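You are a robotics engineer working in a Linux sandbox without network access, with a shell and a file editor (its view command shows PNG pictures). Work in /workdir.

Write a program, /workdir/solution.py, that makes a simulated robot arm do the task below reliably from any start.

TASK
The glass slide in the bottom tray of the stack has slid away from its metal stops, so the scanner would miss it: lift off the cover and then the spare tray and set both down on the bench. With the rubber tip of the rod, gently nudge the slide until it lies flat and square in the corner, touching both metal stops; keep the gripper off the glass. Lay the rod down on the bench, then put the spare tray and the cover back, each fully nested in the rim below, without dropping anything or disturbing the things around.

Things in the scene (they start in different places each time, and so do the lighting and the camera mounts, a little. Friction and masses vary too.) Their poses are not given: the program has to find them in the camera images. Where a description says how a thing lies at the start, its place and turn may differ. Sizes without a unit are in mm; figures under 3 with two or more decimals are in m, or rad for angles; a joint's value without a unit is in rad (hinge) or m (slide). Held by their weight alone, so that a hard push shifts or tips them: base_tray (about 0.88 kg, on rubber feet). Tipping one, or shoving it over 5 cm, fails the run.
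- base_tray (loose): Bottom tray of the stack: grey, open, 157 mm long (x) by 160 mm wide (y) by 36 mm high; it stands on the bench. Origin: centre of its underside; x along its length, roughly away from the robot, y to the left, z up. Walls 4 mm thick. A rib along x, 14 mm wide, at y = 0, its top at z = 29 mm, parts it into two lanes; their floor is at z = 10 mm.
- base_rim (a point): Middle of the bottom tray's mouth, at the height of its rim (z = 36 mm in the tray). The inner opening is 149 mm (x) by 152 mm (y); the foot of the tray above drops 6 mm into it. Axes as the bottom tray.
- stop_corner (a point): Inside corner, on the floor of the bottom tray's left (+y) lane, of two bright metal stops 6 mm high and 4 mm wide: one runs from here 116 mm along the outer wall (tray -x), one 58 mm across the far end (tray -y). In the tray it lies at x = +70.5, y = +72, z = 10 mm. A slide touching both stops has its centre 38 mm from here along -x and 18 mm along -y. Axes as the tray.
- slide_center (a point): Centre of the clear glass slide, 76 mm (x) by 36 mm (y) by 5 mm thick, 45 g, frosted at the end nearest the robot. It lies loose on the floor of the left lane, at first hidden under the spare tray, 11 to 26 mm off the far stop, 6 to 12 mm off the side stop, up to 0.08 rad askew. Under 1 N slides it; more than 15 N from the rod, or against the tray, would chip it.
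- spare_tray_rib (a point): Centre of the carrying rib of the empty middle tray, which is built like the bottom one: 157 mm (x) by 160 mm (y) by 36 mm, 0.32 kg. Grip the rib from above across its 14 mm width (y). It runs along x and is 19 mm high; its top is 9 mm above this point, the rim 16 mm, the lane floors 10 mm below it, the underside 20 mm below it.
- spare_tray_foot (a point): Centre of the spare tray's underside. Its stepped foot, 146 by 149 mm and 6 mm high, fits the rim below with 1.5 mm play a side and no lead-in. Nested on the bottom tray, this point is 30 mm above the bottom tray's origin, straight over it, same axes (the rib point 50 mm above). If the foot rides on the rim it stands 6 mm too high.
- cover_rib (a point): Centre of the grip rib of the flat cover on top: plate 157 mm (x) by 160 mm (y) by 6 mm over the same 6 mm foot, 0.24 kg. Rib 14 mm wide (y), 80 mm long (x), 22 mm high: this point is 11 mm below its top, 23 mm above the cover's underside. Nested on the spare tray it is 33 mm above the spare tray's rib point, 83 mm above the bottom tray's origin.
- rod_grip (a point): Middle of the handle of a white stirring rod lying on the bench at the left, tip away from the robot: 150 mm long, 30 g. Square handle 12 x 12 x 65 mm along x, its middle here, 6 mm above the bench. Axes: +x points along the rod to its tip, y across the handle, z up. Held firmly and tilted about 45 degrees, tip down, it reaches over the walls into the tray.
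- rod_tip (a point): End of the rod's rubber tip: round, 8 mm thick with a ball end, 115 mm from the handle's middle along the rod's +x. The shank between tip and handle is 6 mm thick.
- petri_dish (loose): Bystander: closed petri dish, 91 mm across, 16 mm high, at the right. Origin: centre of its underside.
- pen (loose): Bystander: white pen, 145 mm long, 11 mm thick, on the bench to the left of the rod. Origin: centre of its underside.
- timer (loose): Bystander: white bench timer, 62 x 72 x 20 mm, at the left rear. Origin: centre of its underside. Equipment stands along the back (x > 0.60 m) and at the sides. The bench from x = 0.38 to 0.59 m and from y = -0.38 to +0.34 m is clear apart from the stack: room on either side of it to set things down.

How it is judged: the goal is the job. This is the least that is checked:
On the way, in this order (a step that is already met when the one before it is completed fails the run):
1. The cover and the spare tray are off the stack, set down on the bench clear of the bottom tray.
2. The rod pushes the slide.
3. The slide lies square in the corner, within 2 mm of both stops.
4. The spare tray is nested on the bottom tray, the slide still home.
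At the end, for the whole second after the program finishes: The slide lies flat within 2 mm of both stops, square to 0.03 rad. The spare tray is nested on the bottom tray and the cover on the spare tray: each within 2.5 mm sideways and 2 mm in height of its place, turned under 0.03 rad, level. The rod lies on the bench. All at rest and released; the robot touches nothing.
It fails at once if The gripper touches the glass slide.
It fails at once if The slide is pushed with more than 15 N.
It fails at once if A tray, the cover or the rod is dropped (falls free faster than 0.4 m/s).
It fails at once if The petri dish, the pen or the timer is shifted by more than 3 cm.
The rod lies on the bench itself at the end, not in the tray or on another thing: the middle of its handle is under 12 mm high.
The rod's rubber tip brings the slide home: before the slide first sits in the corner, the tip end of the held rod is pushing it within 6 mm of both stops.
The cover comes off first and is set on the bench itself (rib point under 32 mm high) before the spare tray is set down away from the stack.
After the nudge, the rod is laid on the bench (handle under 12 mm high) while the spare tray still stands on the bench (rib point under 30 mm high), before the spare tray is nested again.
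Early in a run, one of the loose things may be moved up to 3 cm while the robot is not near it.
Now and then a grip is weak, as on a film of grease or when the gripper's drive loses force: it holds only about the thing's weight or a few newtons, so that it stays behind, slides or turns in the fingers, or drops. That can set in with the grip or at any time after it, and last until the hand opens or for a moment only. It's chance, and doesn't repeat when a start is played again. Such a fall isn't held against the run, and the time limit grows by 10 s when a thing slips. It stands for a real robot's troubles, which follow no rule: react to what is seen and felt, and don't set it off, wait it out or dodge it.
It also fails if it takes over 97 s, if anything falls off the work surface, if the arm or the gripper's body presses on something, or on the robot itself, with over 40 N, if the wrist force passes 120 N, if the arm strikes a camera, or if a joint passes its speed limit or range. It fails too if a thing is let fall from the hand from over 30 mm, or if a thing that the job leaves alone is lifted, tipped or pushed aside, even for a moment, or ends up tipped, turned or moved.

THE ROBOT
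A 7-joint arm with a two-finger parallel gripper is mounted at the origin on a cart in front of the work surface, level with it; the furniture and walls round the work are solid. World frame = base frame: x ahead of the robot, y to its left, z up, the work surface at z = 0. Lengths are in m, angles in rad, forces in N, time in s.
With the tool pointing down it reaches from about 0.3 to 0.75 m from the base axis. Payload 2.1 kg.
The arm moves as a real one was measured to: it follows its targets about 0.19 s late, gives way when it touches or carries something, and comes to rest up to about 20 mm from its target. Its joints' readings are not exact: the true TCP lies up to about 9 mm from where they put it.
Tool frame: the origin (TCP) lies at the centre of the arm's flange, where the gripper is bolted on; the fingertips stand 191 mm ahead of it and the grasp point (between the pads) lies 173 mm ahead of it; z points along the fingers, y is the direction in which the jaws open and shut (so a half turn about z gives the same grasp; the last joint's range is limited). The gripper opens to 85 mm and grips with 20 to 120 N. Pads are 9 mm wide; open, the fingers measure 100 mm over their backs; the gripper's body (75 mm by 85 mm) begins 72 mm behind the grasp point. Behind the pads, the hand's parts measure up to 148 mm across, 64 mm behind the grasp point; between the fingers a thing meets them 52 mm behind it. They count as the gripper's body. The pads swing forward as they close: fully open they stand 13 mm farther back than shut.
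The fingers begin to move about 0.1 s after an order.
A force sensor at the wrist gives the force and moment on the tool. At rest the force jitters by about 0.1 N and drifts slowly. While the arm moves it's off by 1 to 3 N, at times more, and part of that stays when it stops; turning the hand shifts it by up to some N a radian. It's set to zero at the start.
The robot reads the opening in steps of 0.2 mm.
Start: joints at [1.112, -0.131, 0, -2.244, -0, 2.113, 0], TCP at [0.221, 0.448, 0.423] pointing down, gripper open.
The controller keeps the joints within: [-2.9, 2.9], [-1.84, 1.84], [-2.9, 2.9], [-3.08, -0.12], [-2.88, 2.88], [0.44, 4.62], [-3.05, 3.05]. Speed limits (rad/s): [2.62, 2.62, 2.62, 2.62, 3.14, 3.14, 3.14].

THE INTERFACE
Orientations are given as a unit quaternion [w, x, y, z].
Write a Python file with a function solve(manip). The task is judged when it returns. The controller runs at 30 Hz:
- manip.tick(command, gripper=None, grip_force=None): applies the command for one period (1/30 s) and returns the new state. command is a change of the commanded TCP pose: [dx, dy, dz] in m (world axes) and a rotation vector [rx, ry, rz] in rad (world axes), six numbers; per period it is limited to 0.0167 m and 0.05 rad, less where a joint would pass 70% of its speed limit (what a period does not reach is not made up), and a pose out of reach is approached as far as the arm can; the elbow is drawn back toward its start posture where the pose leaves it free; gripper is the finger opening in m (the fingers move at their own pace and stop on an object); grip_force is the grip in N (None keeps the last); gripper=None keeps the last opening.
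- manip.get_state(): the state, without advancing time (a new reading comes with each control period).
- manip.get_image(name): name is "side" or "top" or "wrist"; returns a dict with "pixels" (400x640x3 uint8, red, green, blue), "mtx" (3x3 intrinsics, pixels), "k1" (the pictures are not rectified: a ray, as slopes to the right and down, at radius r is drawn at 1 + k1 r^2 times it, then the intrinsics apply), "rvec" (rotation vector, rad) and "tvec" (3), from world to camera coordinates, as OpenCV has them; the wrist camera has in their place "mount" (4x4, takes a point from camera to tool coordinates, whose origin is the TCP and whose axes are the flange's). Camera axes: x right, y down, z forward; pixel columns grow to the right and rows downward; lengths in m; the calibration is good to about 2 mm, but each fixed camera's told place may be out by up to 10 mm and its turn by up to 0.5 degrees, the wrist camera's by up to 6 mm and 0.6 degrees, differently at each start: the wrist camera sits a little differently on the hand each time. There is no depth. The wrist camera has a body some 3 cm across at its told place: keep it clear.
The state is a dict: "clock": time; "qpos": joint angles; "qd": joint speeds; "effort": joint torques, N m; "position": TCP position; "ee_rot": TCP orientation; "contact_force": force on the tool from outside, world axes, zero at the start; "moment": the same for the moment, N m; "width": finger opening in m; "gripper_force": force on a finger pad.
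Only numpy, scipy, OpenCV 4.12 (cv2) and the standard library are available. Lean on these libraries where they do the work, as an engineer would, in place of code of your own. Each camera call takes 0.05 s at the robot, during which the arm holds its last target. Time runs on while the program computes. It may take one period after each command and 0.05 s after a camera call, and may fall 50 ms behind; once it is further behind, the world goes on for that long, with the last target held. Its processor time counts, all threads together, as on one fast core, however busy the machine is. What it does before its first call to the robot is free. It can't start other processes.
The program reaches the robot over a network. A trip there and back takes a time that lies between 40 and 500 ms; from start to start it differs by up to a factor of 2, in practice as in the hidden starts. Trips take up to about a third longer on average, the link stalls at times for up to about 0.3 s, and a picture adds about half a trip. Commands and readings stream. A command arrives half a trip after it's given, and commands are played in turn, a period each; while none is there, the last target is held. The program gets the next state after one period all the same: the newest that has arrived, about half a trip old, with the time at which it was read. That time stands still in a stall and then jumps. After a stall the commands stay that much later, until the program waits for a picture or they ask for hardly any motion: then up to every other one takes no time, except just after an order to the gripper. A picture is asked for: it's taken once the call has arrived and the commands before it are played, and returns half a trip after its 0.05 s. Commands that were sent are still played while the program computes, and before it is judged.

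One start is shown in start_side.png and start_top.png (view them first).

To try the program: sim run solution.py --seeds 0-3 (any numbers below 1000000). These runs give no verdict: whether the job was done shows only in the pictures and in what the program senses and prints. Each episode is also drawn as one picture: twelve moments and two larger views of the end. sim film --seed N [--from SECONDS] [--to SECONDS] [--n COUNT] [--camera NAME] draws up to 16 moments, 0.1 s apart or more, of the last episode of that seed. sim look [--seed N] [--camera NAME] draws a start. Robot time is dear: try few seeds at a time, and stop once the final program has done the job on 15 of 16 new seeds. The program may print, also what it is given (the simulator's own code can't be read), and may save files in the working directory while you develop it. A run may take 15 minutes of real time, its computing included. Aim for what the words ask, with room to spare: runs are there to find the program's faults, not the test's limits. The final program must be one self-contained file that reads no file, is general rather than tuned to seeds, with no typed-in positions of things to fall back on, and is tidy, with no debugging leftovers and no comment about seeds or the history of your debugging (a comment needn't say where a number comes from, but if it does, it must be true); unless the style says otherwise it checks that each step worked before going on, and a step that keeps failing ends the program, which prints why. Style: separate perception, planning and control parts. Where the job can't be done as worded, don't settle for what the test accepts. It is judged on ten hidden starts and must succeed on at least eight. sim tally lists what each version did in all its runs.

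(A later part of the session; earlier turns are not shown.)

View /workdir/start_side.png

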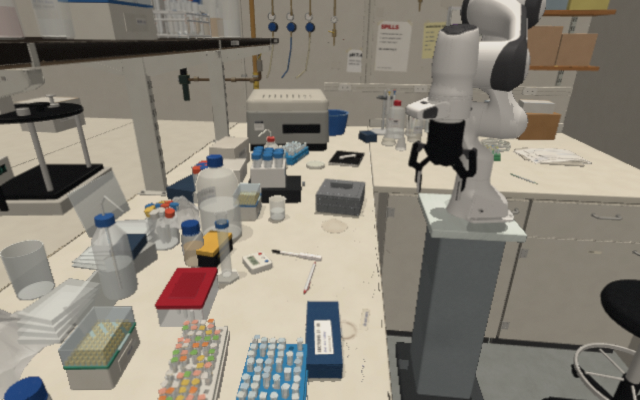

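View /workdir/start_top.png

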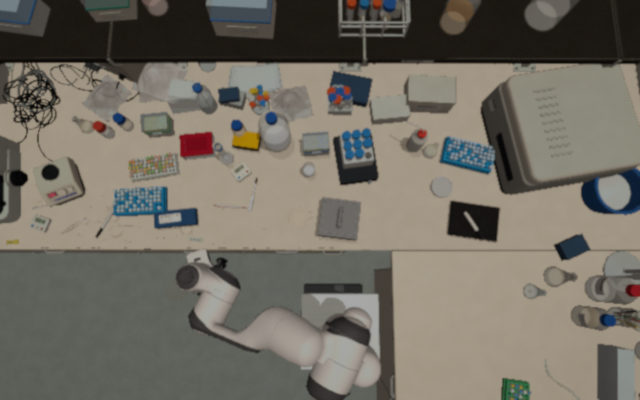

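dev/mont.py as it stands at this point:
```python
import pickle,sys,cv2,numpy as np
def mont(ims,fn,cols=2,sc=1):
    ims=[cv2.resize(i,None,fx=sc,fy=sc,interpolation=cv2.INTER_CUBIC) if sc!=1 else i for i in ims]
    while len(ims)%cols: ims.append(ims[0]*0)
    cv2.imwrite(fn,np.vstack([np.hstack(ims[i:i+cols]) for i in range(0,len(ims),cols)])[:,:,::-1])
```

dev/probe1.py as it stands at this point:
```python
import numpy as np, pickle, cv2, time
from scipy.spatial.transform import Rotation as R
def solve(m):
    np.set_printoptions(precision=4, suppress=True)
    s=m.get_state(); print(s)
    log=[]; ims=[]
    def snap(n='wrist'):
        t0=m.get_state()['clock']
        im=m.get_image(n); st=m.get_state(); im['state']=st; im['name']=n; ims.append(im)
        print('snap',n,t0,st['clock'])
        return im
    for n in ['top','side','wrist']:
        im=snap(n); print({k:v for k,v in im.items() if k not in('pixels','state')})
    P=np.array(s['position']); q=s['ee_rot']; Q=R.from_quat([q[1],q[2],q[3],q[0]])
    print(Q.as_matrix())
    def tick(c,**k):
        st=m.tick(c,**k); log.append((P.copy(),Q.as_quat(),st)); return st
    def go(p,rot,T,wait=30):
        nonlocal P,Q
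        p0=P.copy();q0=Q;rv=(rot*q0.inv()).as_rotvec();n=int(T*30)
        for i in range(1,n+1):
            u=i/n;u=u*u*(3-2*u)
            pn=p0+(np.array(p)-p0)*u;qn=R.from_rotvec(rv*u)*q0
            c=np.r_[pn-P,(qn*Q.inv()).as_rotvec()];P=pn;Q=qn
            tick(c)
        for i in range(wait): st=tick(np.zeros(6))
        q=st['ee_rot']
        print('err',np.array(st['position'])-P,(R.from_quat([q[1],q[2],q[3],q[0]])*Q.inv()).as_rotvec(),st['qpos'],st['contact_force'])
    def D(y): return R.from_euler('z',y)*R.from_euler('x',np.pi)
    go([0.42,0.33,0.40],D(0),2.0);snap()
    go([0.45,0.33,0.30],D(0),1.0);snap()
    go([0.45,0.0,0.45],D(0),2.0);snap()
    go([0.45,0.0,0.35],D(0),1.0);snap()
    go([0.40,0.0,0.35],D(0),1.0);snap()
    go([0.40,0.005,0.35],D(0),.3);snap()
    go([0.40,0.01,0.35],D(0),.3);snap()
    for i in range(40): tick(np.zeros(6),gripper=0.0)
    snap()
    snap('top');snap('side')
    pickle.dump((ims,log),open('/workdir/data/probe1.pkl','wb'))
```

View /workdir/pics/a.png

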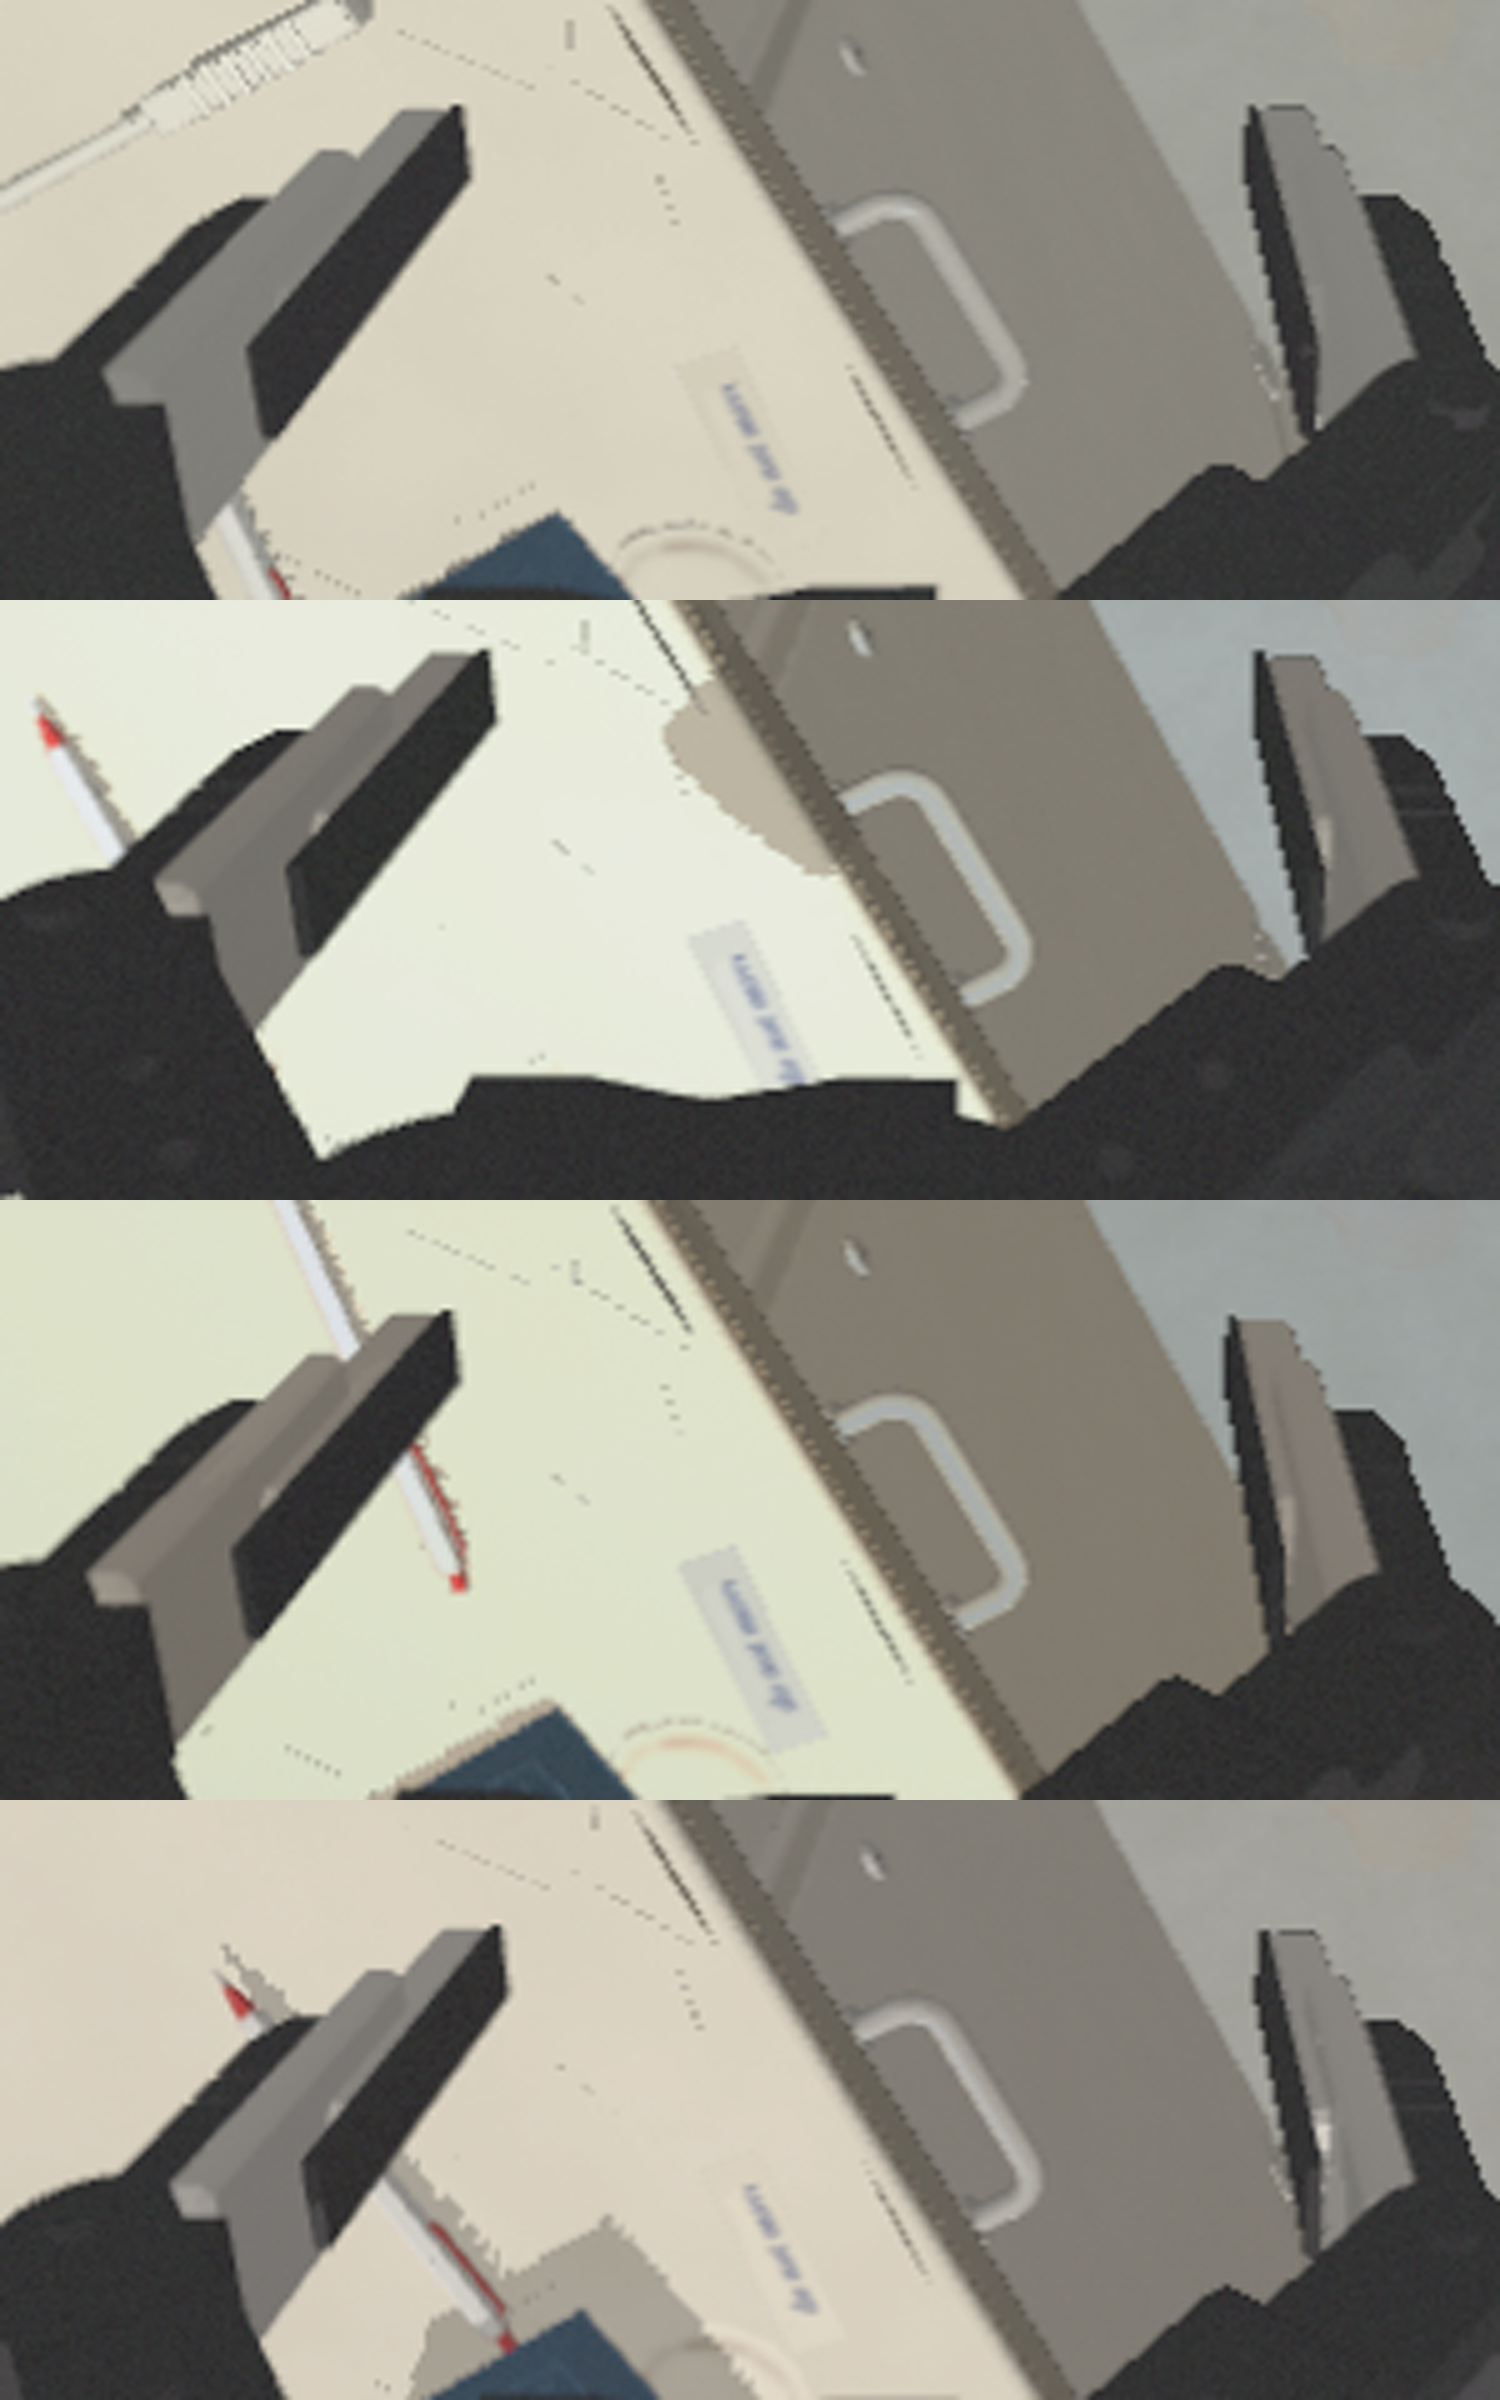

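```bash
cd /workdir; mkdir -p src; cat > src/a_head.py <<'E'
"""Seat the glass slide in the corner of the bottom tray, then rebuild the stack.

Perception fits edge models of the things to wrist pictures, Planning turns the
poses found into hand poses, Control makes the soft arm follow them, and Job
runs the steps and checks each one.  Poses are 4x4 matrices; units are m, rad,
N and s.
"""
from collections import deque
from dataclasses import dataclass

import cv2
import numpy as np
from scipy.spatial.transform import Rotation

cv2.setNumThreads(1)


class StepFailed(Exception):
    """A step did not work this time and may be tried again."""


class GiveUp(Exception):
    """The job cannot go on."""


# =============================================================================
# Geometry
# =============================================================================

def pose(x=0.0, y=0.0, z=0.0, yaw=0.0, pitch=0.0, roll=0.0):
    out = np.eye(4)
    out[:3, :3] = Rotation.from_euler("ZYX", [yaw, pitch, roll]).as_matrix()
    out[:3, 3] = x, y, z
    return out


def coords(frame):
    """The arguments of pose() that give this frame."""
    return np.r_[frame[:3, 3], Rotation.from_matrix(frame[:3, :3]).as_euler("ZYX")]


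def inv(frame):
    return np.linalg.inv(frame)


def apply(frame, points):
    return np.asarray(points) @ frame[:3, :3].T + frame[:3, 3]


def displaced(frame, twist):
    """The frame shifted, and turned about its own origin, by a twist in outer axes."""
    out = frame.copy()
    out[:3, :3] = Rotation.from_rotvec(twist[3:]).as_matrix() @ frame[:3, :3]
    out[:3, 3] += twist[:3]
    return out


def difference(to, start):
    """The twist for which displaced(start, twist) is `to`."""
    turn = Rotation.from_matrix(to[:3, :3] @ start[:3, :3].T).as_rotvec()
    return np.r_[to[:3, 3] - start[:3, 3], turn]


def raised(frame, height):
    return pose(z=height) @ frame


def tilt(frame):
    return np.arccos(np.clip(frame[2, 2], -1.0, 1.0))


def unit(vectors):
    return vectors / np.linalg.norm(vectors, axis=-1, keepdims=True)


E
cat > src/d_control.py <<'E'
# =============================================================================
# Control
# =============================================================================

PERIOD = 1 / 30
DOWN = pose(roll=np.pi)             # hand pointing down, its x axis along world x

# Links as modified Denavit-Hartenberg parameters (a, d, alpha).
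LINKS = [(0, 0.333, 0), (0, 0, -np.pi / 2), (0, 0.316, np.pi / 2), (0.0825, 0, np.pi / 2),
         (-0.0825, 0.384, -np.pi / 2), (0, 0, np.pi / 2), (0.088, 0.107, np.pi / 2)]

# The arm is a spring and damper, part per joint and part at the flange, with
# dry friction in every joint.  The figures were fitted to logged motion.
JOINT_SPRING = np.diag([40.0, 30, 50, 25, 35, 25, 10])
JOINT_DAMPER = np.diag([4.0, 6, 5, 5, 3, 2, 1])
FLANGE_SPRING = np.diag([400.0] * 3 + [15.0] * 3)
FLANGE_DAMPER = np.diag([37.0] * 3 + [2.0] * 3)
JOINT_INERTIA = np.diag([0.7, 0.7, 0.7, 0.3, 0.06, 0.03, 0.03])
FLANGE_INERTIA = np.diag([4.5] * 3 + [0.0] * 3)
FRICTION = np.array([0.90, 1.08, 0.74, 0.92, 0.80, 0.72, 0.52])
SPRING_BIAS = np.array([-0.489, 0.219, 0.654, -0.326, -0.168, -0.314, 0.018])
UNCARRIED_WEIGHT = 2.46
EFFORT_BIAS = np.array([-0.469, 2.597, 0.591, -5.375, -0.135, -9.14, -0.008])
LINK_MOMENTS = np.array([[0, 0], [2.911, -35.071], [2.491, -0.083], [-10.191, 19.201],
                         [6.695, 0.909], [11.566, -1.539], [-0.131, 0.12]])


def kinematics(joints):
    """Flange pose, Jacobian and the efforts that hold the arm's weight."""
    frame, frames = np.eye(4), []
    for (a, d, alpha), angle in zip(LINKS, joints):
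        ca, sa, c, s = np.cos(alpha), np.sin(alpha), np.cos(angle), np.sin(angle)
        frame = frame @ np.array([[c, -s, 0, a], [s * ca, c * ca, -sa, -d * sa],
                                  [s * sa, c * sa, ca, d * ca], [0, 0, 0, 1]])
        frames.append(frame)
    frames = np.array(frames)
    axes, origins = frames[:, :3, 2], frames[:, :3, 3]
    jacobian = np.vstack([np.cross(axes, frame[:3, 3] - origins).T, axes.T])
    moments = np.einsum("lij,lj->li", frames[:, :3, :2], LINK_MOMENTS)
    outboard = np.cumsum(moments[::-1], axis=0)[::-1]
    return frame, jacobian, np.cross(axes, outboard)[:, 2] + EFFORT_BIAS


class Arm:
    """Makes the flange follow a reference pose to within a millimetre or so.

    The command leads the reference by the spring deflection that friction,
    damping, inertia and the load call for; a slow integrator trims the rest.
    """
    PIVOT = pose(z=0.19)            # paths are straight at the fingertips
    TURN_SPEED = 1.25
    TRIM_GAIN = 1.6
    TRIM_LIMIT = np.array([0.008] * 3 + [0.03] * 3)

    def __init__(self, manip):
        self.manip = manip
        self.read(manip.get_state())
        self.command = self.flange.copy()
        self.reference = self.flange.copy()
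        self.history = deque([(self.reference, np.zeros(6))] * 40, maxlen=40)
        self.trips = []
        self.lag = 6                # periods from a command to the reading that shows it
        self.trim = np.zeros(6)
        self.trimming = np.ones(6)  # axes that are free of contact
        self.slide_sign = np.zeros(7)
        self.load = 0.0
        self.held_width = None
        self.order = {}

    def read(self, state):
        self.state = state
        self.clock = state["clock"]
        self.width = state["width"]
        self.force = np.asarray(state["contact_force"])
        self.flange, self.jacobian, self.weight_effort = kinematics(state["qpos"])

    # ---- one period ---------------------------------------------------------

    def step(self, reference):
        velocity = difference(reference, self.reference) / PERIOD
        acceleration = (velocity - self.history[-1][1]) / PERIOD
        self.reference = reference
        self.history.append((reference, velocity))
        error = self.tracking_error()
        lead = self.deflection(velocity, acceleration, error) + self.trim
        change = difference(displaced(reference, lead), self.command)
        joint_change = np.linalg.pinv(self.jacobian) @ change
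        change /= max(1.0, np.linalg.norm(change[:3]) / 0.0165,
                      np.linalg.norm(change[3:]) / 0.0495, np.abs(joint_change).max() / 0.053)
        self.command = displaced(self.command, change)
        before = self.clock
        self.read(self.manip.tick(change, **self.order))
        self.order = {}
        if self.clock > before:
            self.trim += self.TRIM_GAIN * PERIOD * self.trimming * error
            self.trim = np.clip(self.trim, -self.TRIM_LIMIT, self.TRIM_LIMIT)
        if self.held_width is not None and self.width < self.held_width - 0.004:
            self.held_width = None
            raise StepFailed("the thing slipped out of the fingers")

    def tracking_error(self):
        """Error of the newest reading, less what a wrong guess of the lag could explain."""
        recent = [self.history[-1 - i] for i in range(max(self.lag - 2, 0), self.lag + 4)]
        scale = np.array([1, 1, 1, 0.25, 0.25, 0.25])
        error = difference(self.history[-1 - self.lag][0], self.flange) * scale
        velocity = max((v * scale for _, v in recent), key=np.linalg.norm)
        speed = np.linalg.norm(velocity)
        if speed > 0.07:
            return np.zeros(6)
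        error -= velocity * (error @ velocity) / (speed ** 2 + 0.003 ** 2)
        return error / scale

    def deflection(self, velocity, acceleration, error):
        jac = self.jacobian
        inverse = np.linalg.pinv(jac)
        spring = JOINT_SPRING + jac.T @ FLANGE_SPRING @ jac
        damper = JOINT_DAMPER + jac.T @ FLANGE_DAMPER @ jac
        inertia = JOINT_INERTIA + jac.T @ FLANGE_INERTIA @ jac
        rates = inverse @ velocity
        wanted = rates + spring @ inverse @ error / np.diag(damper)

        # The elbow's swing cannot be commanded: find the swing rate that agrees
        # with the efforts, and with it the way each joint is going to slide.
        swing = np.linalg.svd(jac)[2][-1]
        give = np.linalg.solve(spring, swing)
        drag = give @ damper @ swing
        net = self.state["effort"] - self.weight_effort - self.load * jac[2]
        tension = give @ net + drag * (swing @ self.state["qd"])
        swing_rates = 0.004 * np.sinh(np.linspace(-5, 5, 81))
        signs = np.clip((wanted + np.outer(swing_rates, swing)) / 0.002, -1, 1)
        rate = np.interp(tension, signs @ (give * FRICTION) + drag * swing_rates, swing_rates)
        sign = np.clip((wanted + rate * swing) / 0.002, -1, 1)
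        self.slide_sign += np.clip(sign - self.slide_sign, -0.5, 0.5)

        torque = (SPRING_BIAS + 0.95 * FRICTION * self.slide_sign
                  + damper @ (rates + rate * swing) + inertia @ inverse @ acceleration
                  + (UNCARRIED_WEIGHT + self.load) * jac[2])
        return jac @ np.linalg.solve(spring, torque)

    # ---- motions ------------------------------------------------------------

    def path_coords(self, flange):
        out = coords(flange @ self.PIVOT @ DOWN)
        out[3] = (out[3] + 2.0) % (2 * np.pi) - 2.0     # the turn the last joint can reach
        return out

    def move(self, *legs, blend=0.45, until=None):
        """Follow legs of (flange pose, speed), rounding the corners over `blend` seconds.

        Stops early, and returns True, when until() holds.
        """
        knots, times = [self.path_coords(self.reference)], [0.0]
        for target, speed in legs:
            knots.append(self.path_coords(target))
            span = knots[-1] - knots[-2]
            times.append(times[-1] + max(np.linalg.norm(span[:3]) / speed,
                                         np.linalg.norm(span[3:]) / self.TURN_SPEED, PERIOD))
        window = np.hanning(round(blend / PERIOD) + 2)[1:-1]
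        clock = np.arange(2 - len(window), np.ceil(times[-1] / PERIOD) + len(window)) * PERIOD
        path = np.array([np.convolve(np.interp(clock, times, axis), window / window.sum(), "valid")
                         for axis in np.transpose(knots)]).T
        to_flange = inv(self.PIVOT @ DOWN)
        for point in path:
            self.step(pose(*point) @ to_flange)
            if until is not None and until():
                return True
        return False

    def wait(self, seconds):
        for _ in range(round(seconds / PERIOD)):
            self.step(self.reference)

    def miss(self):
        """Twist, at the fingertips, from where the hand is to where it should be."""
        return difference(self.reference @ self.PIVOT, self.flange @ self.PIVOT)

    def is_still(self, speed=0.004):
        twist = self.jacobian @ self.state["qd"]
        return np.linalg.norm(twist[:3]) + 0.2 * np.linalg.norm(twist[3:]) < speed

    def rest(self, speed=0.006, timeout=1.0):
        """Wait until the readings show the end of the last move and the arm has stopped."""
        self.wait(self.lag * PERIOD)
        for _ in range(round(timeout / PERIOD)):
            if self.is_still(speed):
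                break
            self.step(self.reference)

    def settle(self, tolerance, timeout=1.5):
        """Wait until the fingertips are within the tolerance; True if they got there."""
        for _ in range(round(timeout / PERIOD)):
            miss = self.miss() * self.trimming
            if max(np.linalg.norm(miss[:3]), 0.1 * np.linalg.norm(miss[3:])) < tolerance:
                return True
            self.step(self.reference)
        return False

    # ---- gripper and cameras ------------------------------------------------

    def fingers(self, width, force=None):
        """Order an opening; it goes out with the next command."""
        self.order = {"gripper": width, "grip_force": force}

    def picture(self, name):
        before = self.clock
        shot = self.manip.get_image(name)
        self.read(self.manip.get_state())
        self.trips.append(self.clock - before - 0.05)
        self.lag = int(np.clip(round(np.median(self.trips) / PERIOD) + 2, 3, 24))
        self.history.extend([(self.reference, np.zeros(6))] * self.lag)
        return shot


E
cat > dev/fake.py <<'E'
"""offline arm model for controller development"""
import sys;sys.path.insert(0,'dev')
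import numpy as np
from scipy.spatial.transform import Rotation as R
exec(open('src/a_head.py').read()+open('src/d_control.py').read())
np.set_printoptions(precision=2,suppress=True,linewidth=200)
class Fake:
    def __init__(s,half=2,seed=0):
        r=np.random.default_rng(seed)
        s.q=np.array([1.112,-0.131,0,-2.244,0,2.113,0]);s.qc=s.q.copy();s.v=np.zeros(7);s.t=0;s.half=half
        s.C=kinematics(s.q)[0];s.inq=[np.zeros(6)]*half;s.tau=np.zeros(7)
        s.b=SPRING_BIAS+r.normal(0,.12,7);s.f=FRICTION*(1+r.normal(0,.04,7));s.out=[s.st()]*(half+1);s.qs=[]
    def st(s):
        T,J,g=kinematics(s.q)
        return dict(clock=s.t,qpos=s.q.copy(),qd=s.v.copy(),effort=g+s.tau+.05,width=.085,contact_force=np.zeros(3))
    def get_state(s): return s.out[0]
    def adv(s,c):
        s.C=displaced(s.C,c)
        for it in range(2):
            T,J,_=kinematics(s.qc);Ji=np.linalg.pinv(J);s.qc=s.qc+Ji@difference(s.C,T)+(it==0)*(np.eye(7)-Ji@J)[:,2]*-.02*s.qc[2]
        T,J,_=kinematics(s.q);K=JOINT_SPRING+J.T@FLANGE_SPRING@J;D=JOINT_DAMPER+J.T@FLANGE_DAMPER@J;M=1.1*(JOINT_INERTIA+J.T@FLANGE_INERTIA@J);h=1/120
        A=M/h+D
        for k in range(4):
            sp=K@(s.qc-s.q)-s.b-UNCARRIED_WEIGHT*J[2];rhs=M@s.v/h+sp;v=s.v.copy()
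            for it in range(12):
                for j in range(7):
                    u=rhs[j]-A[j]@v+A[j,j]*v[j];v[j]=np.sign(u)*max(abs(u)-s.f[j],0)/A[j,j]
            s.v=v;s.q=s.q+h*v;s.tau=sp-D@v
        s.t+=1/30;s.out=s.out[1:]+[s.st()];s.qs.append(s.q)
    def tick(s,c,**k):
        s.inq.append(c);s.adv(s.inq.pop(0));return s.out[0]
    def get_image(s,n):
        for i in range(2*s.half+2): s.tick(np.zeros(6))
if __name__=='__main__':
  for half in (2,4):
    f=Fake(half);a=Arm(f);a.picture('w');print('lag',a.lag)
    H=lambda *c:pose(*c)@DOWN@pose(z=-.19)
    for legs in [[(H(.45,0,.17),.35)],[(H(.49,.01,.12,.1),.2),(H(.49,.01,.08,.1),.1)],[(H(.49,.01,.11,.1),.1),(H(.48,-.2,.11,.1),.3),(H(.48,-.2,.02,.1),.15)],[(H(.485,-.203,.02,.12),.05)],[(H(.485,-.203,.01,.12),.02)],[(H(.43,.4,.1,3.3,.78),.35)],[(H(.43,.4,.01,3.3,.78),.1)]]:
        a.move(*legs);t=f.t;o=[]
        for i in range(6):
            a.wait(.2+.1*(i>1));m=a.miss();o.append('%.1f/%.0f'%(np.linalg.norm(m[:3])*1e3,np.linalg.norm(m[3:])*1e3))
        print('%.1f'%t,*o,f.q)
E
python3 dev/fake.py
```

```text
lag 4
2.1 2.0/5 1.9/5 0.7/2 0.6/2 0.1/2 0.2/1 [ 0.3  -0.21 -0.3  -2.49 -0.08  2.29  0.06]
4.9 1.5/1 1.0/2 0.7/3 0.4/1 0.1/0 0.1/1 [ 0.17  0.09 -0.15 -2.43  0.02  2.52 -0.1 ]
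8.5 2.1/3 1.3/2 1.5/1 0.7/1 0.2/1 0.7/2 [-0.22  0.3  -0.17 -2.33  0.1   2.63 -0.57]
10.7 0.3/2 0.5/1 0.4/1 0.5/0 0.3/0 0.3/1 [-0.28  0.31 -0.11 -2.31  0.07  2.62 -0.57]
13.2 0.2/1 0.4/1 0.2/1 0.2/1 0.1/0 0.1/0 [-0.32  0.33 -0.08 -2.31  0.05  2.64 -0.55]
17.9 2.0/8 1.6/7 0.6/3 0.1/1 0.1/1 0.3/1 [ 0.66  0.18  0.19 -2.4  -1.75  2.65 -0.87]
20.8 1.0/4 0.9/2 0.4/1 0.3/1 0.3/1 0.2/1 [ 0.77  0.41  0.09 -2.31 -1.99  2.6  -0.58]
lag 6
2.2 7.5/18 2.7/10 2.0/5 1.3/9 1.3/7 0.9/4 [ 0.31 -0.21 -0.3  -2.49 -0.08  2.29  0.06]
5.0 1.6/5 1.7/5 1.8/5 0.7/4 0.9/1 1.2/3 [ 0.18  0.09 -0.15 -2.43  0.02  2.52 -0.09]
8.7 2.4/1 2.3/2 2.1/5 1.4/2 2.7/3 0.5/3 [-0.22  0.3  -0.17 -2.33  0.1   2.62 -0.57]
10.8 0.8/3 0.7/2 0.4/0 0.4/1 0.7/2 0.2/2 [-0.28  0.31 -0.11 -2.31  0.07  2.62 -0.57]
13.4 0.4/1 0.7/1 0.5/2 0.4/1 0.3/1 0.5/2 [-0.32  0.33 -0.08 -2.31  0.05  2.64 -0.55]
18.0 2.9/11 2.7/8 1.4/5 0.8/3 0.8/1 0.7/2 [ 0.65  0.18  0.19 -2.4  -1.75  2.65 -0.87]
21.0 1.9/6 1.8/4 1.1/3 0.8/2 0.4/2 0.3/1 [ 0.77  0.41  0.09 -2.31 -1.99  2.6  -0.58]
```

```bash
cd /workdir; cat > src/b_perc.py <<'E'
# =============================================================================
# Perception
# =============================================================================

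class View:
    """A picture and the pose of the camera that took it."""

    def __init__(self, shot, camera):
        self.shot, self.camera = shot, camera
        self.from_world = inv(camera)
        self.eye = camera[:3, 3]
        self.matrix, self.k1 = np.asarray(shot["mtx"], float), float(shot["k1"])
        self.rgb = np.asarray(shot["pixels"], np.float32)
        self.flange = None          # set for wrist pictures, with the boxes that the hand hides
        self.hand = []

    def project(self, points):
        local = apply(self.from_world, points)
        slope = local[..., :2] / np.maximum(local[..., 2:], 1e-3)
        radius2 = np.minimum((slope ** 2).sum(-1, keepdims=True), 4.0)
        return slope * (1 + self.k1 * radius2) * self.matrix.diagonal()[:2] + self.matrix[:2, 2]

    def rays(self, pixels):
        slope = cv2.undistortPoints(np.reshape(pixels, (-1, 1, 2)).astype(float), self.matrix,
                                    np.array([self.k1, 0, 0, 0]))[:, 0]
        return np.c_[slope, np.ones(len(slope))] @ self.camera[:3, :3].T

    def on_level(self, pixels, height):
        rays = self.rays(pixels)
        return self.eye + rays * ((height - self.eye[2]) / rays[:, 2:])

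    def sample(self, pixels):
        flat = pixels.reshape(-1, pixels.shape[-2], 2).astype(np.float32)
        colours = cv2.remap(self.rgb, flat, None, cv2.INTER_LINEAR, borderMode=cv2.BORDER_REPLICATE)
        return colours.reshape(*pixels.shape[:-1], 3)

    def sees(self, points, solids):
        """Which points lie in the picture and behind none of the (pose, boxes) solids."""
        pixels = self.project(points)
        clear = ((pixels > 3) & (pixels < np.array(self.rgb.shape[1::-1]) - 4)).all(-1)
        for frame, boxes in [*solids, *self.hand]:
            to_local = inv(frame)
            eye = apply(to_local, self.eye)
            ray = apply(to_local, points) - eye + 1e-12
            cuts = (boxes[:, :, None] - eye) / ray
            enter, leave = cuts.min(1).max(-1), cuts.max(1).min(-1)
            reach = 1 - 0.0015 / np.linalg.norm(ray, axis=-1)
            clear &= ~((enter < leave - 1e-4) & (enter < reach) & (leave > 0)).any(0)
        return clear


def box(x, y, z):
    """Opposite corners of a box, from three (low, high) pairs or half widths in mm."""
    spans = [sorted(s) if np.ndim(s) else (-s, s) for s in (x, y, z)]
    return np.transpose(spans) / 1000


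def line(start, end, piece=16):
    """A model edge, given in mm, cut into short segments."""
    count = max(1, round(np.linalg.norm(np.subtract(end, start)) / piece))
    knots = np.linspace(start, end, count + 1) / 1000
    return np.stack([knots[:-1], knots[1:]], axis=1)


def rectangle(half_x, half_y, z, piece=16, gap=3):
    """The four sides of a level rectangle, stopping short of the corners."""
    x, y = half_x - gap, half_y - gap
    return np.vstack([line((-x, s * half_y, z), (x, s * half_y, z), piece) for s in (-1, 1)]
                     + [line((s * half_x, -y, z), (s * half_x, y, z), piece) for s in (-1, 1)])


@dataclass
class Fit:
    pose: np.ndarray
    support: float                  # share of the visible model edges found in the picture
    count: int                      # number of visible edge segments


def edge_candidates(view, ends, reach, keep=5):
    """Offsets (px) and weights of the colour steps found across each image segment."""
    along = unit(ends[:, 1] - ends[:, 0])
    normal = np.c_[-along[:, 1], along[:, 0]]
    steps = np.arange(-reach - 1, reach + 1.1, 0.5)
    spots = ends[:, :1] + np.linspace(0.06, 0.94, 8)[:, None] * (ends[:, 1:] - ends[:, :1])
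    colours = np.sqrt(view.sample(spots[:, :, None] + steps[:, None] * normal[:, None, None]) + 8)
    profile = (colours ** 2).mean(1)
    slope = np.linalg.norm(profile[:, 2:] - profile[:, :-2], axis=-1)
    left, mid, right = slope[:, :-2], slope[:, 1:-1], slope[:, 2:]
    peaks = np.where((mid > left) & (mid >= right), mid, 0.0)
    offsets = steps[2:-2] + 0.25 * (left - right) / np.minimum(left - 2 * mid + right, -1e-6)
    best = np.argsort(-peaks, axis=1)[:, :keep]
    strength = np.take_along_axis(peaks, best, 1)
    weights = strength ** 2 / (strength ** 2 + 6.0 ** 2) * (strength > 2.5)
    weights *= (strength / np.maximum(strength[:, :1], 1e-6)) ** 0.25
    return normal, np.clip(np.take_along_axis(offsets, best, 1), -reach, reach), weights


def agree(jacobian, offsets, weights, prior, draws):
    """The change, in prior deviations, on which most segments find an edge."""
    def solve(trust, targets):
        weighted = jacobian.T * trust[:, None, :]
        return np.linalg.solve(weighted @ jacobian + np.eye(6),
                               weighted @ targets[..., None] - prior[:, None])[..., 0]

    def match(changes, width):
        misses = offsets - (changes @ jacobian.T)[..., None]
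        return weights * np.exp(-0.5 * (misses / width) ** 2)

    def ranked(changes, width):
        score = match(changes, width).max(-1).sum(-1) - 0.25 * ((changes + prior) ** 2).sum(-1)
        return changes[np.argsort(-score)]

    changes, widths = np.zeros((1, 6)), (1.0, 0.7, 0.6)
    if draws:
        rng = np.random.default_rng(0)
        odds = weights.ravel() ** 2 + 1e-9
        picks = rng.choice(odds.size, (draws, 5), p=odds / odds.sum())
        trust, targets = np.zeros((2, draws, len(offsets)))
        rows, segments = np.arange(draws)[:, None], picks // offsets.shape[1]
        trust[rows, segments], targets[rows, segments] = 1.0, offsets.ravel()[picks]
        changes, widths = ranked(np.vstack([changes, solve(trust, targets)]), 1.5)[:24], (2, 1.4, 1, 0.7)
    for width in widths:
        closeness = match(changes, width)
        nearest = offsets[np.arange(len(offsets)), closeness.argmax(-1)]
        changes = solve(closeness.max(-1) / width ** 2, nearest)
    best = ranked(changes, 0.7)[0]
    return best, match(best[None], 0.8)[0].max(-1).mean()


def fit_edges(view, guess, edges, spread, boxes=None, others=()):
    """Refine a pose so that the model's edges lie on edges of the picture.

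    `spread` is the guess's standard deviation along and about its own axes.
    `edges` is an array of segments, or a function of the eye's place that gives one.
    """
    spread = np.asarray(spread, float)
    change, support, count = np.zeros(6), 0.0, 0
    for stage in range(4):
        frame = guess @ displaced(np.eye(4), change * spread)
        local = edges(apply(inv(frame), view.eye)) if callable(edges) else edges
        points = apply(frame, local)
        solids = [*others, (frame, boxes)] if boxes is not None else others
        ends = view.project(points)
        use = view.sees(points.reshape(-1, 3), solids).reshape(-1, 2).all(1)
        use &= np.linalg.norm(ends[:, 1] - ends[:, 0], axis=1) > 2
        count = int(use.sum())
        if count < 4:
            return Fit(guess, 0.0, count)
        middles = local[use].mean(1)
        nudged = [guess @ displaced(np.eye(4), (change + d) * spread) for d in 0.01 * np.eye(6)]
        motion = np.stack([view.project(apply(f, middles)) for f in nudged], -1)
        motion = (motion - view.project(apply(frame, middles))[..., None]) / 0.01
        reach = np.clip(1.5 * np.linalg.norm(motion, axis=(1, 2)).mean(), 4, 40)
        reach = round([reach, min(reach, 6), 3, 3][stage])
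        normal, offsets, weights = edge_candidates(view, ends[use], reach)
        jacobian = np.einsum("ni,nij->nj", normal, motion)
        step, support = agree(jacobian, offsets, weights, change, (400, 100, 0, 0)[stage])
        change += step
    return Fit(guess @ displaced(np.eye(4), change * spread), support, count)


# ---- the hand ---------------------------------------------------------------

def fingertip_reach(width):
    """How far the fingertips stand ahead of the flange at this opening."""
    return 0.191 - 0.013 * (width / 0.085) ** 2.5


def hand_boxes(width):
    """Boxes, in the flange frame, that enclose what the wrist camera sees of the hand."""
    gap, tip = 500 * width, 1000 * fingertip_reach(width)
    boxes = [box(32, 70, (60, 104))]
    for s in (-1, 1):
        boxes += [box(6.5, (s * (gap - 1), s * (gap + 8)), (tip - 45, tip + 1)),
                  box(9.5, (s * (gap + 2), s * (gap + 13)), (tip - 45, tip - 13)),
                  box(14, (s * (gap + 5), s * (gap + 19)), (tip - 60, tip - 33)),
                  box(20, (s * gap, s * (gap + 33)), (100, tip - 50))]
    return np.array(boxes)


def pad_edges(width, half=4.6, thick=0.9, length=37.0):
    """Outlines of the black pads of the open hand, about the point between the fingertips."""
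    edges = []
    for s in (-1, 1):
        face, back = s * 500 * width, s * (500 * width + thick)
        edges += [line((half, face, -2), (half, face, 5 - length), 5),
                  line((-half, back, -2), (-half, back, 2 - length), 5),
                  line((0.5 - half, face, 0), (half - 0.5, face, 0), 4)]
    edges.append(line((0.5 - half, 500 * width, -length), (half - 0.5, 500 * width, -length), 4))
    return np.vstack(edges)


E
cat > dev/lib.py <<'E'
import sys,pickle,time;sys.path.insert(0,'dev')
from mont import mont
import glob
exec(''.join(open(f).read() for f in sorted(glob.glob('src/*.py'))))
np.set_printoptions(precision=2,suppress=True,linewidth=200)
def draw(view,items,sc=2,crop=None,gamma=.7):
    im=(255*(view.rgb/255)**gamma).astype(np.uint8);im=cv2.resize(im,None,fx=sc,fy=sc,interpolation=cv2.INTER_CUBIC)
    for it in items:
        frame,edges,col=it[:3];solids=it[3] if len(it)>3 else []
        if callable(edges): edges=edges(apply(inv(frame),view.eye))
        P=apply(frame,edges);ok=view.sees(P.reshape(-1,3),solids).reshape(-1,2).all(1)
        for e in view.project(P[ok]):
            for u in (.25,.75):
                cv2.circle(im,tuple((((e[0]*u+e[1]*(1-u)+.5)*sc-.5)*16).astype(int)),int(16*max(1,sc/3)),col,-1,cv2.LINE_AA,4)
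    if crop: im=im[crop[2]*sc:crop[3]*sc,crop[0]*sc:crop[1]*sc]
    return im
E
cat > dev/t_pad.py <<'E'
exec(open('dev/lib.py').read())
from scipy.optimize import least_squares
sh=pickle.load(open('data/probe1.pkl','rb'))[0][2];M=sh['mount']
views=[View(dict(sh,pixels=cv2.imread(f'data/look/wrist_{s}.png')[:,:,::-1]),M) for s in range(3,15)]
W=.085466;tip=pose(z=.178);g=[4.6,.9,37]
for it in range(3):
    fits=[];meas=[]
    for v in views:
        t=time.time();f=fit_edges(v,tip,pad_edges(W,*g),[.004]*3+[.006]*3);fits.append(f)
        if it==2: print(difference(f.pose,tip)*1e3,round(f.support,2),f.count,round(time.time()-t,3))
        E=pad_edges(W,*g);ends=v.project(apply(f.pose,E));n,o,w=edge_candidates(v,ends,3);meas.append((n,ends.mean(1)+n*o[:,:1],w[:,0]))
    def res(x):
        E=pad_edges(W,*x[:3]);r=[]
        for i,(v,(n,q,w)) in enumerate(zip(views,meas)):
            d=x[3+6*i:9+6*i]
            r+=[((v.project(apply(displaced(tip,d),E)).mean(1)-q)*n).sum(1)*w,d/np.array([.004]*3+[.006]*3)*.4]
        return np.hstack(r)
    o=least_squares(res,np.r_[g,np.hstack([difference(f.pose,tip) for f in fits])],loss='soft_l1',f_scale=.4,x_scale='jac');g=o.x[:3];print(g,np.median(abs(o.fun)),o.x[3:].reshape(-1,6).mean(0)*1e3)
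mont([draw(v,[(f.pose,pad_edges(W,*g),(255,0,0))],5,(110,390,230,340)) for v,f in list(zip(views,fits))[:3]],'pics/a.png',1)
E
python3 dev/t_pad.py
```

View /workdir/pics/a.png

```text
Traceback (most recent call last):
  File "/workdir/dev/t_pad.py", line 18, in <module>
    o=least_squares(res,np.r_[g,np.hstack([difference(f.pose,tip) for f in fits])],loss='soft_l1',f_scale=.4,x_scale='jac');g=o.x[:3];print(g,np.median(abs(o.fun)),o.x[3:].reshape(-1,6).mean(0)*1e3)
  File "/workdir/dev/t_pad.py", line 16, in res
    r+=[((v.project(apply(displaced(tip,d),E)).mean(1)-q)*n).sum(1)*w,d/np.array([.004]*3+[.006]*3)*.4]
          ~~~~~~~~~~~~~~~~~~~~~~~~~~~~~~~~~~~~~~~~~~~~^~
ValueError: operands could not be broadcast together with shapes (18,2) (32,2)
```

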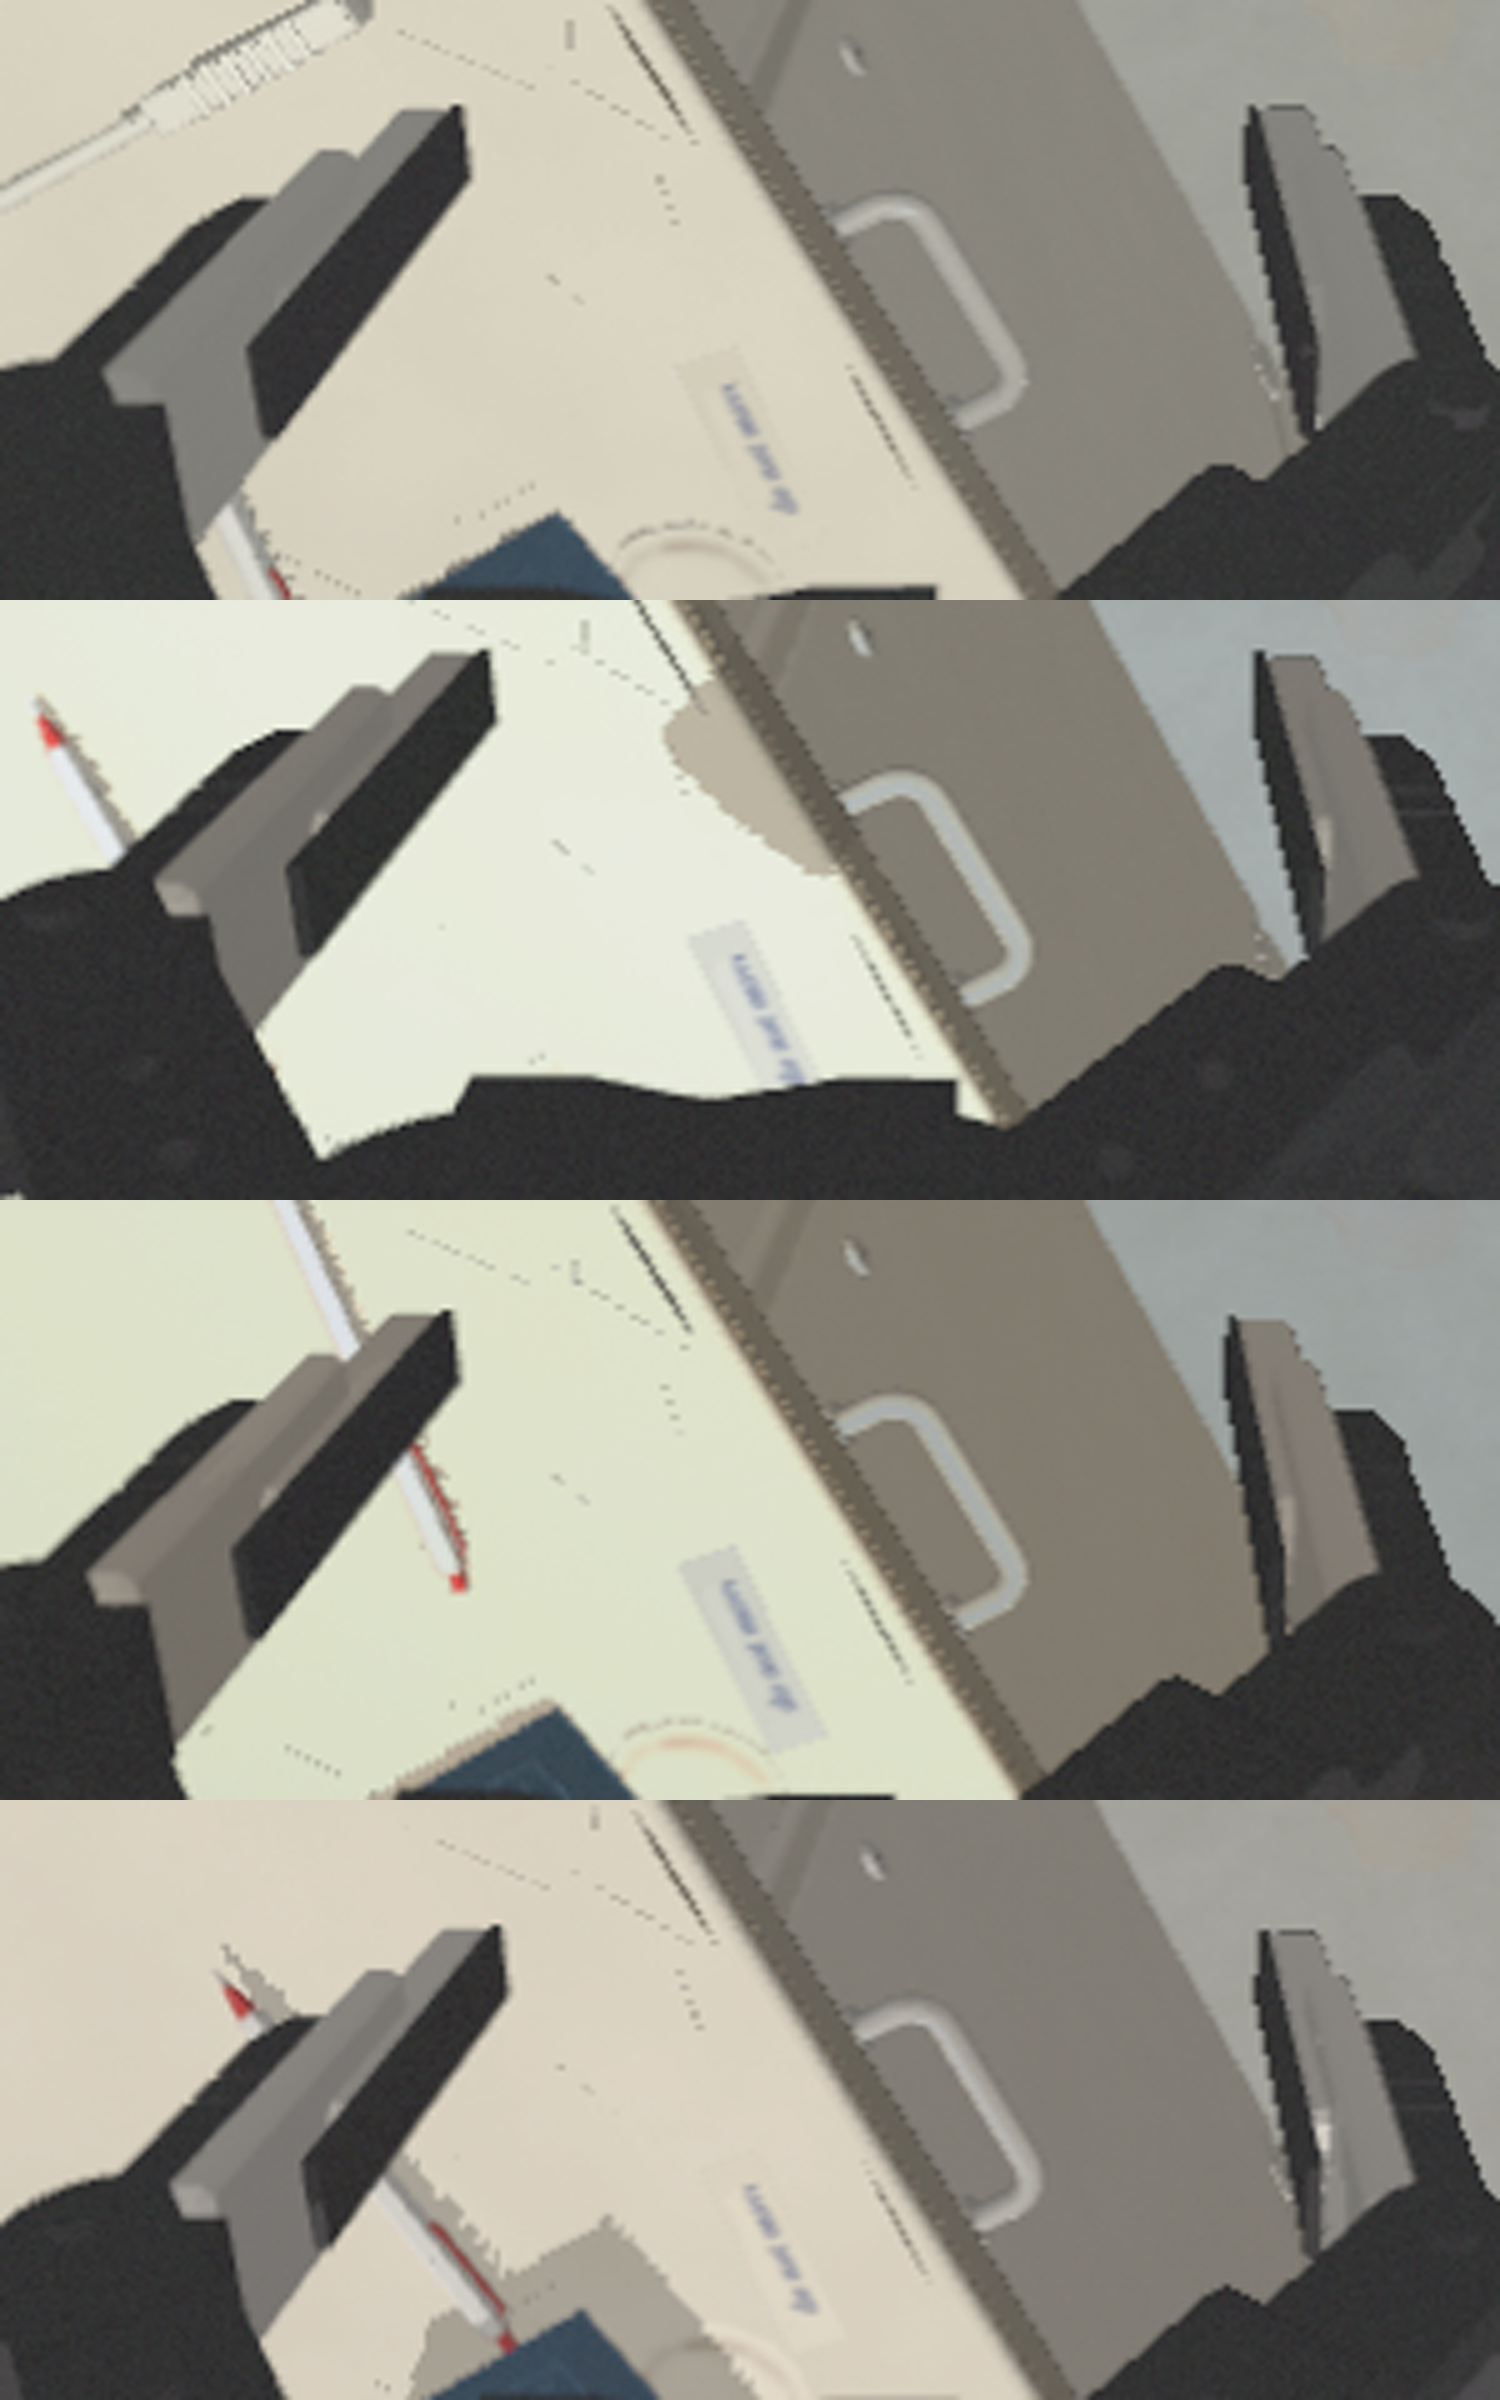

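```bash
cd /workdir; python3 - <<'E'
s=open('src/b_perc.py').read()
s=s.replace("length=37.0","length=45.0").replace("(half, face, 5 - length), 5)","(half, face, -38), 6)").replace("(-half, back, 2 - length), 5)","(-half, back, -38), 6)")
open('src/b_perc.py','w').write(s)
E
sed -i 's/g=\[4.6,.9,37\]/g=[4.6,.9,45]/' dev/t_pad.py; python3 dev/t_pad.py
```

```text
[ 4.6   1.09 46.73] 0.06063535912755165 [ 0.17 -0.87 -2.2  -1.46  0.18 -0.09]
[ 4.6   1.09 46.75] 0.060338444726002124 [ 0.17 -0.87 -2.19 -1.37  0.1  -0.07]
[-0.63 -0.63 -4.3  -3.85  0.11 -0.95] 0.99 30 0.012
[-1.05 -0.66  2.65 -1.94  0.24 -1.14] 0.98 30 0.011
[-4.59 -1.93  0.98 -0.01 -0.06  1.21] 0.99 30 0.011
[ 0.   -2.38 -6.23 -2.48  0.44 -0.05] 0.98 30 0.011
[ 0.27  0.99 -3.13 -0.09  1.03 -1.13] 0.98 30 0.012
[ 0.94  1.51 -2.7   2.64  0.29  0.72] 0.99 30 0.011
[-0.36 -2.98 -3.17  0.54 -1.3  -0.02] 0.95 30 0.011
[ 3.33  3.3   1.   -4.56 -0.34 -1.17] 0.99 30 0.011
[ 4.5  -2.4   0.36  4.87  0.09  1.09] 0.98 30 0.011
[-2.38  0.03 -5.46 -3.81  0.06  0.24] 0.98 30 0.012
[-0.27 -3.61 -4.1   2.97 -0.95  0.42] 0.98 30 0.011
[ 2.19 -1.79 -2.72 -3.9  -0.48 -1.42] 0.98 30 0.011
[ 4.59  1.1  46.76] 0.060573305384174735 [ 0.17 -0.87 -2.18 -1.39  0.08 -0.09]
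```

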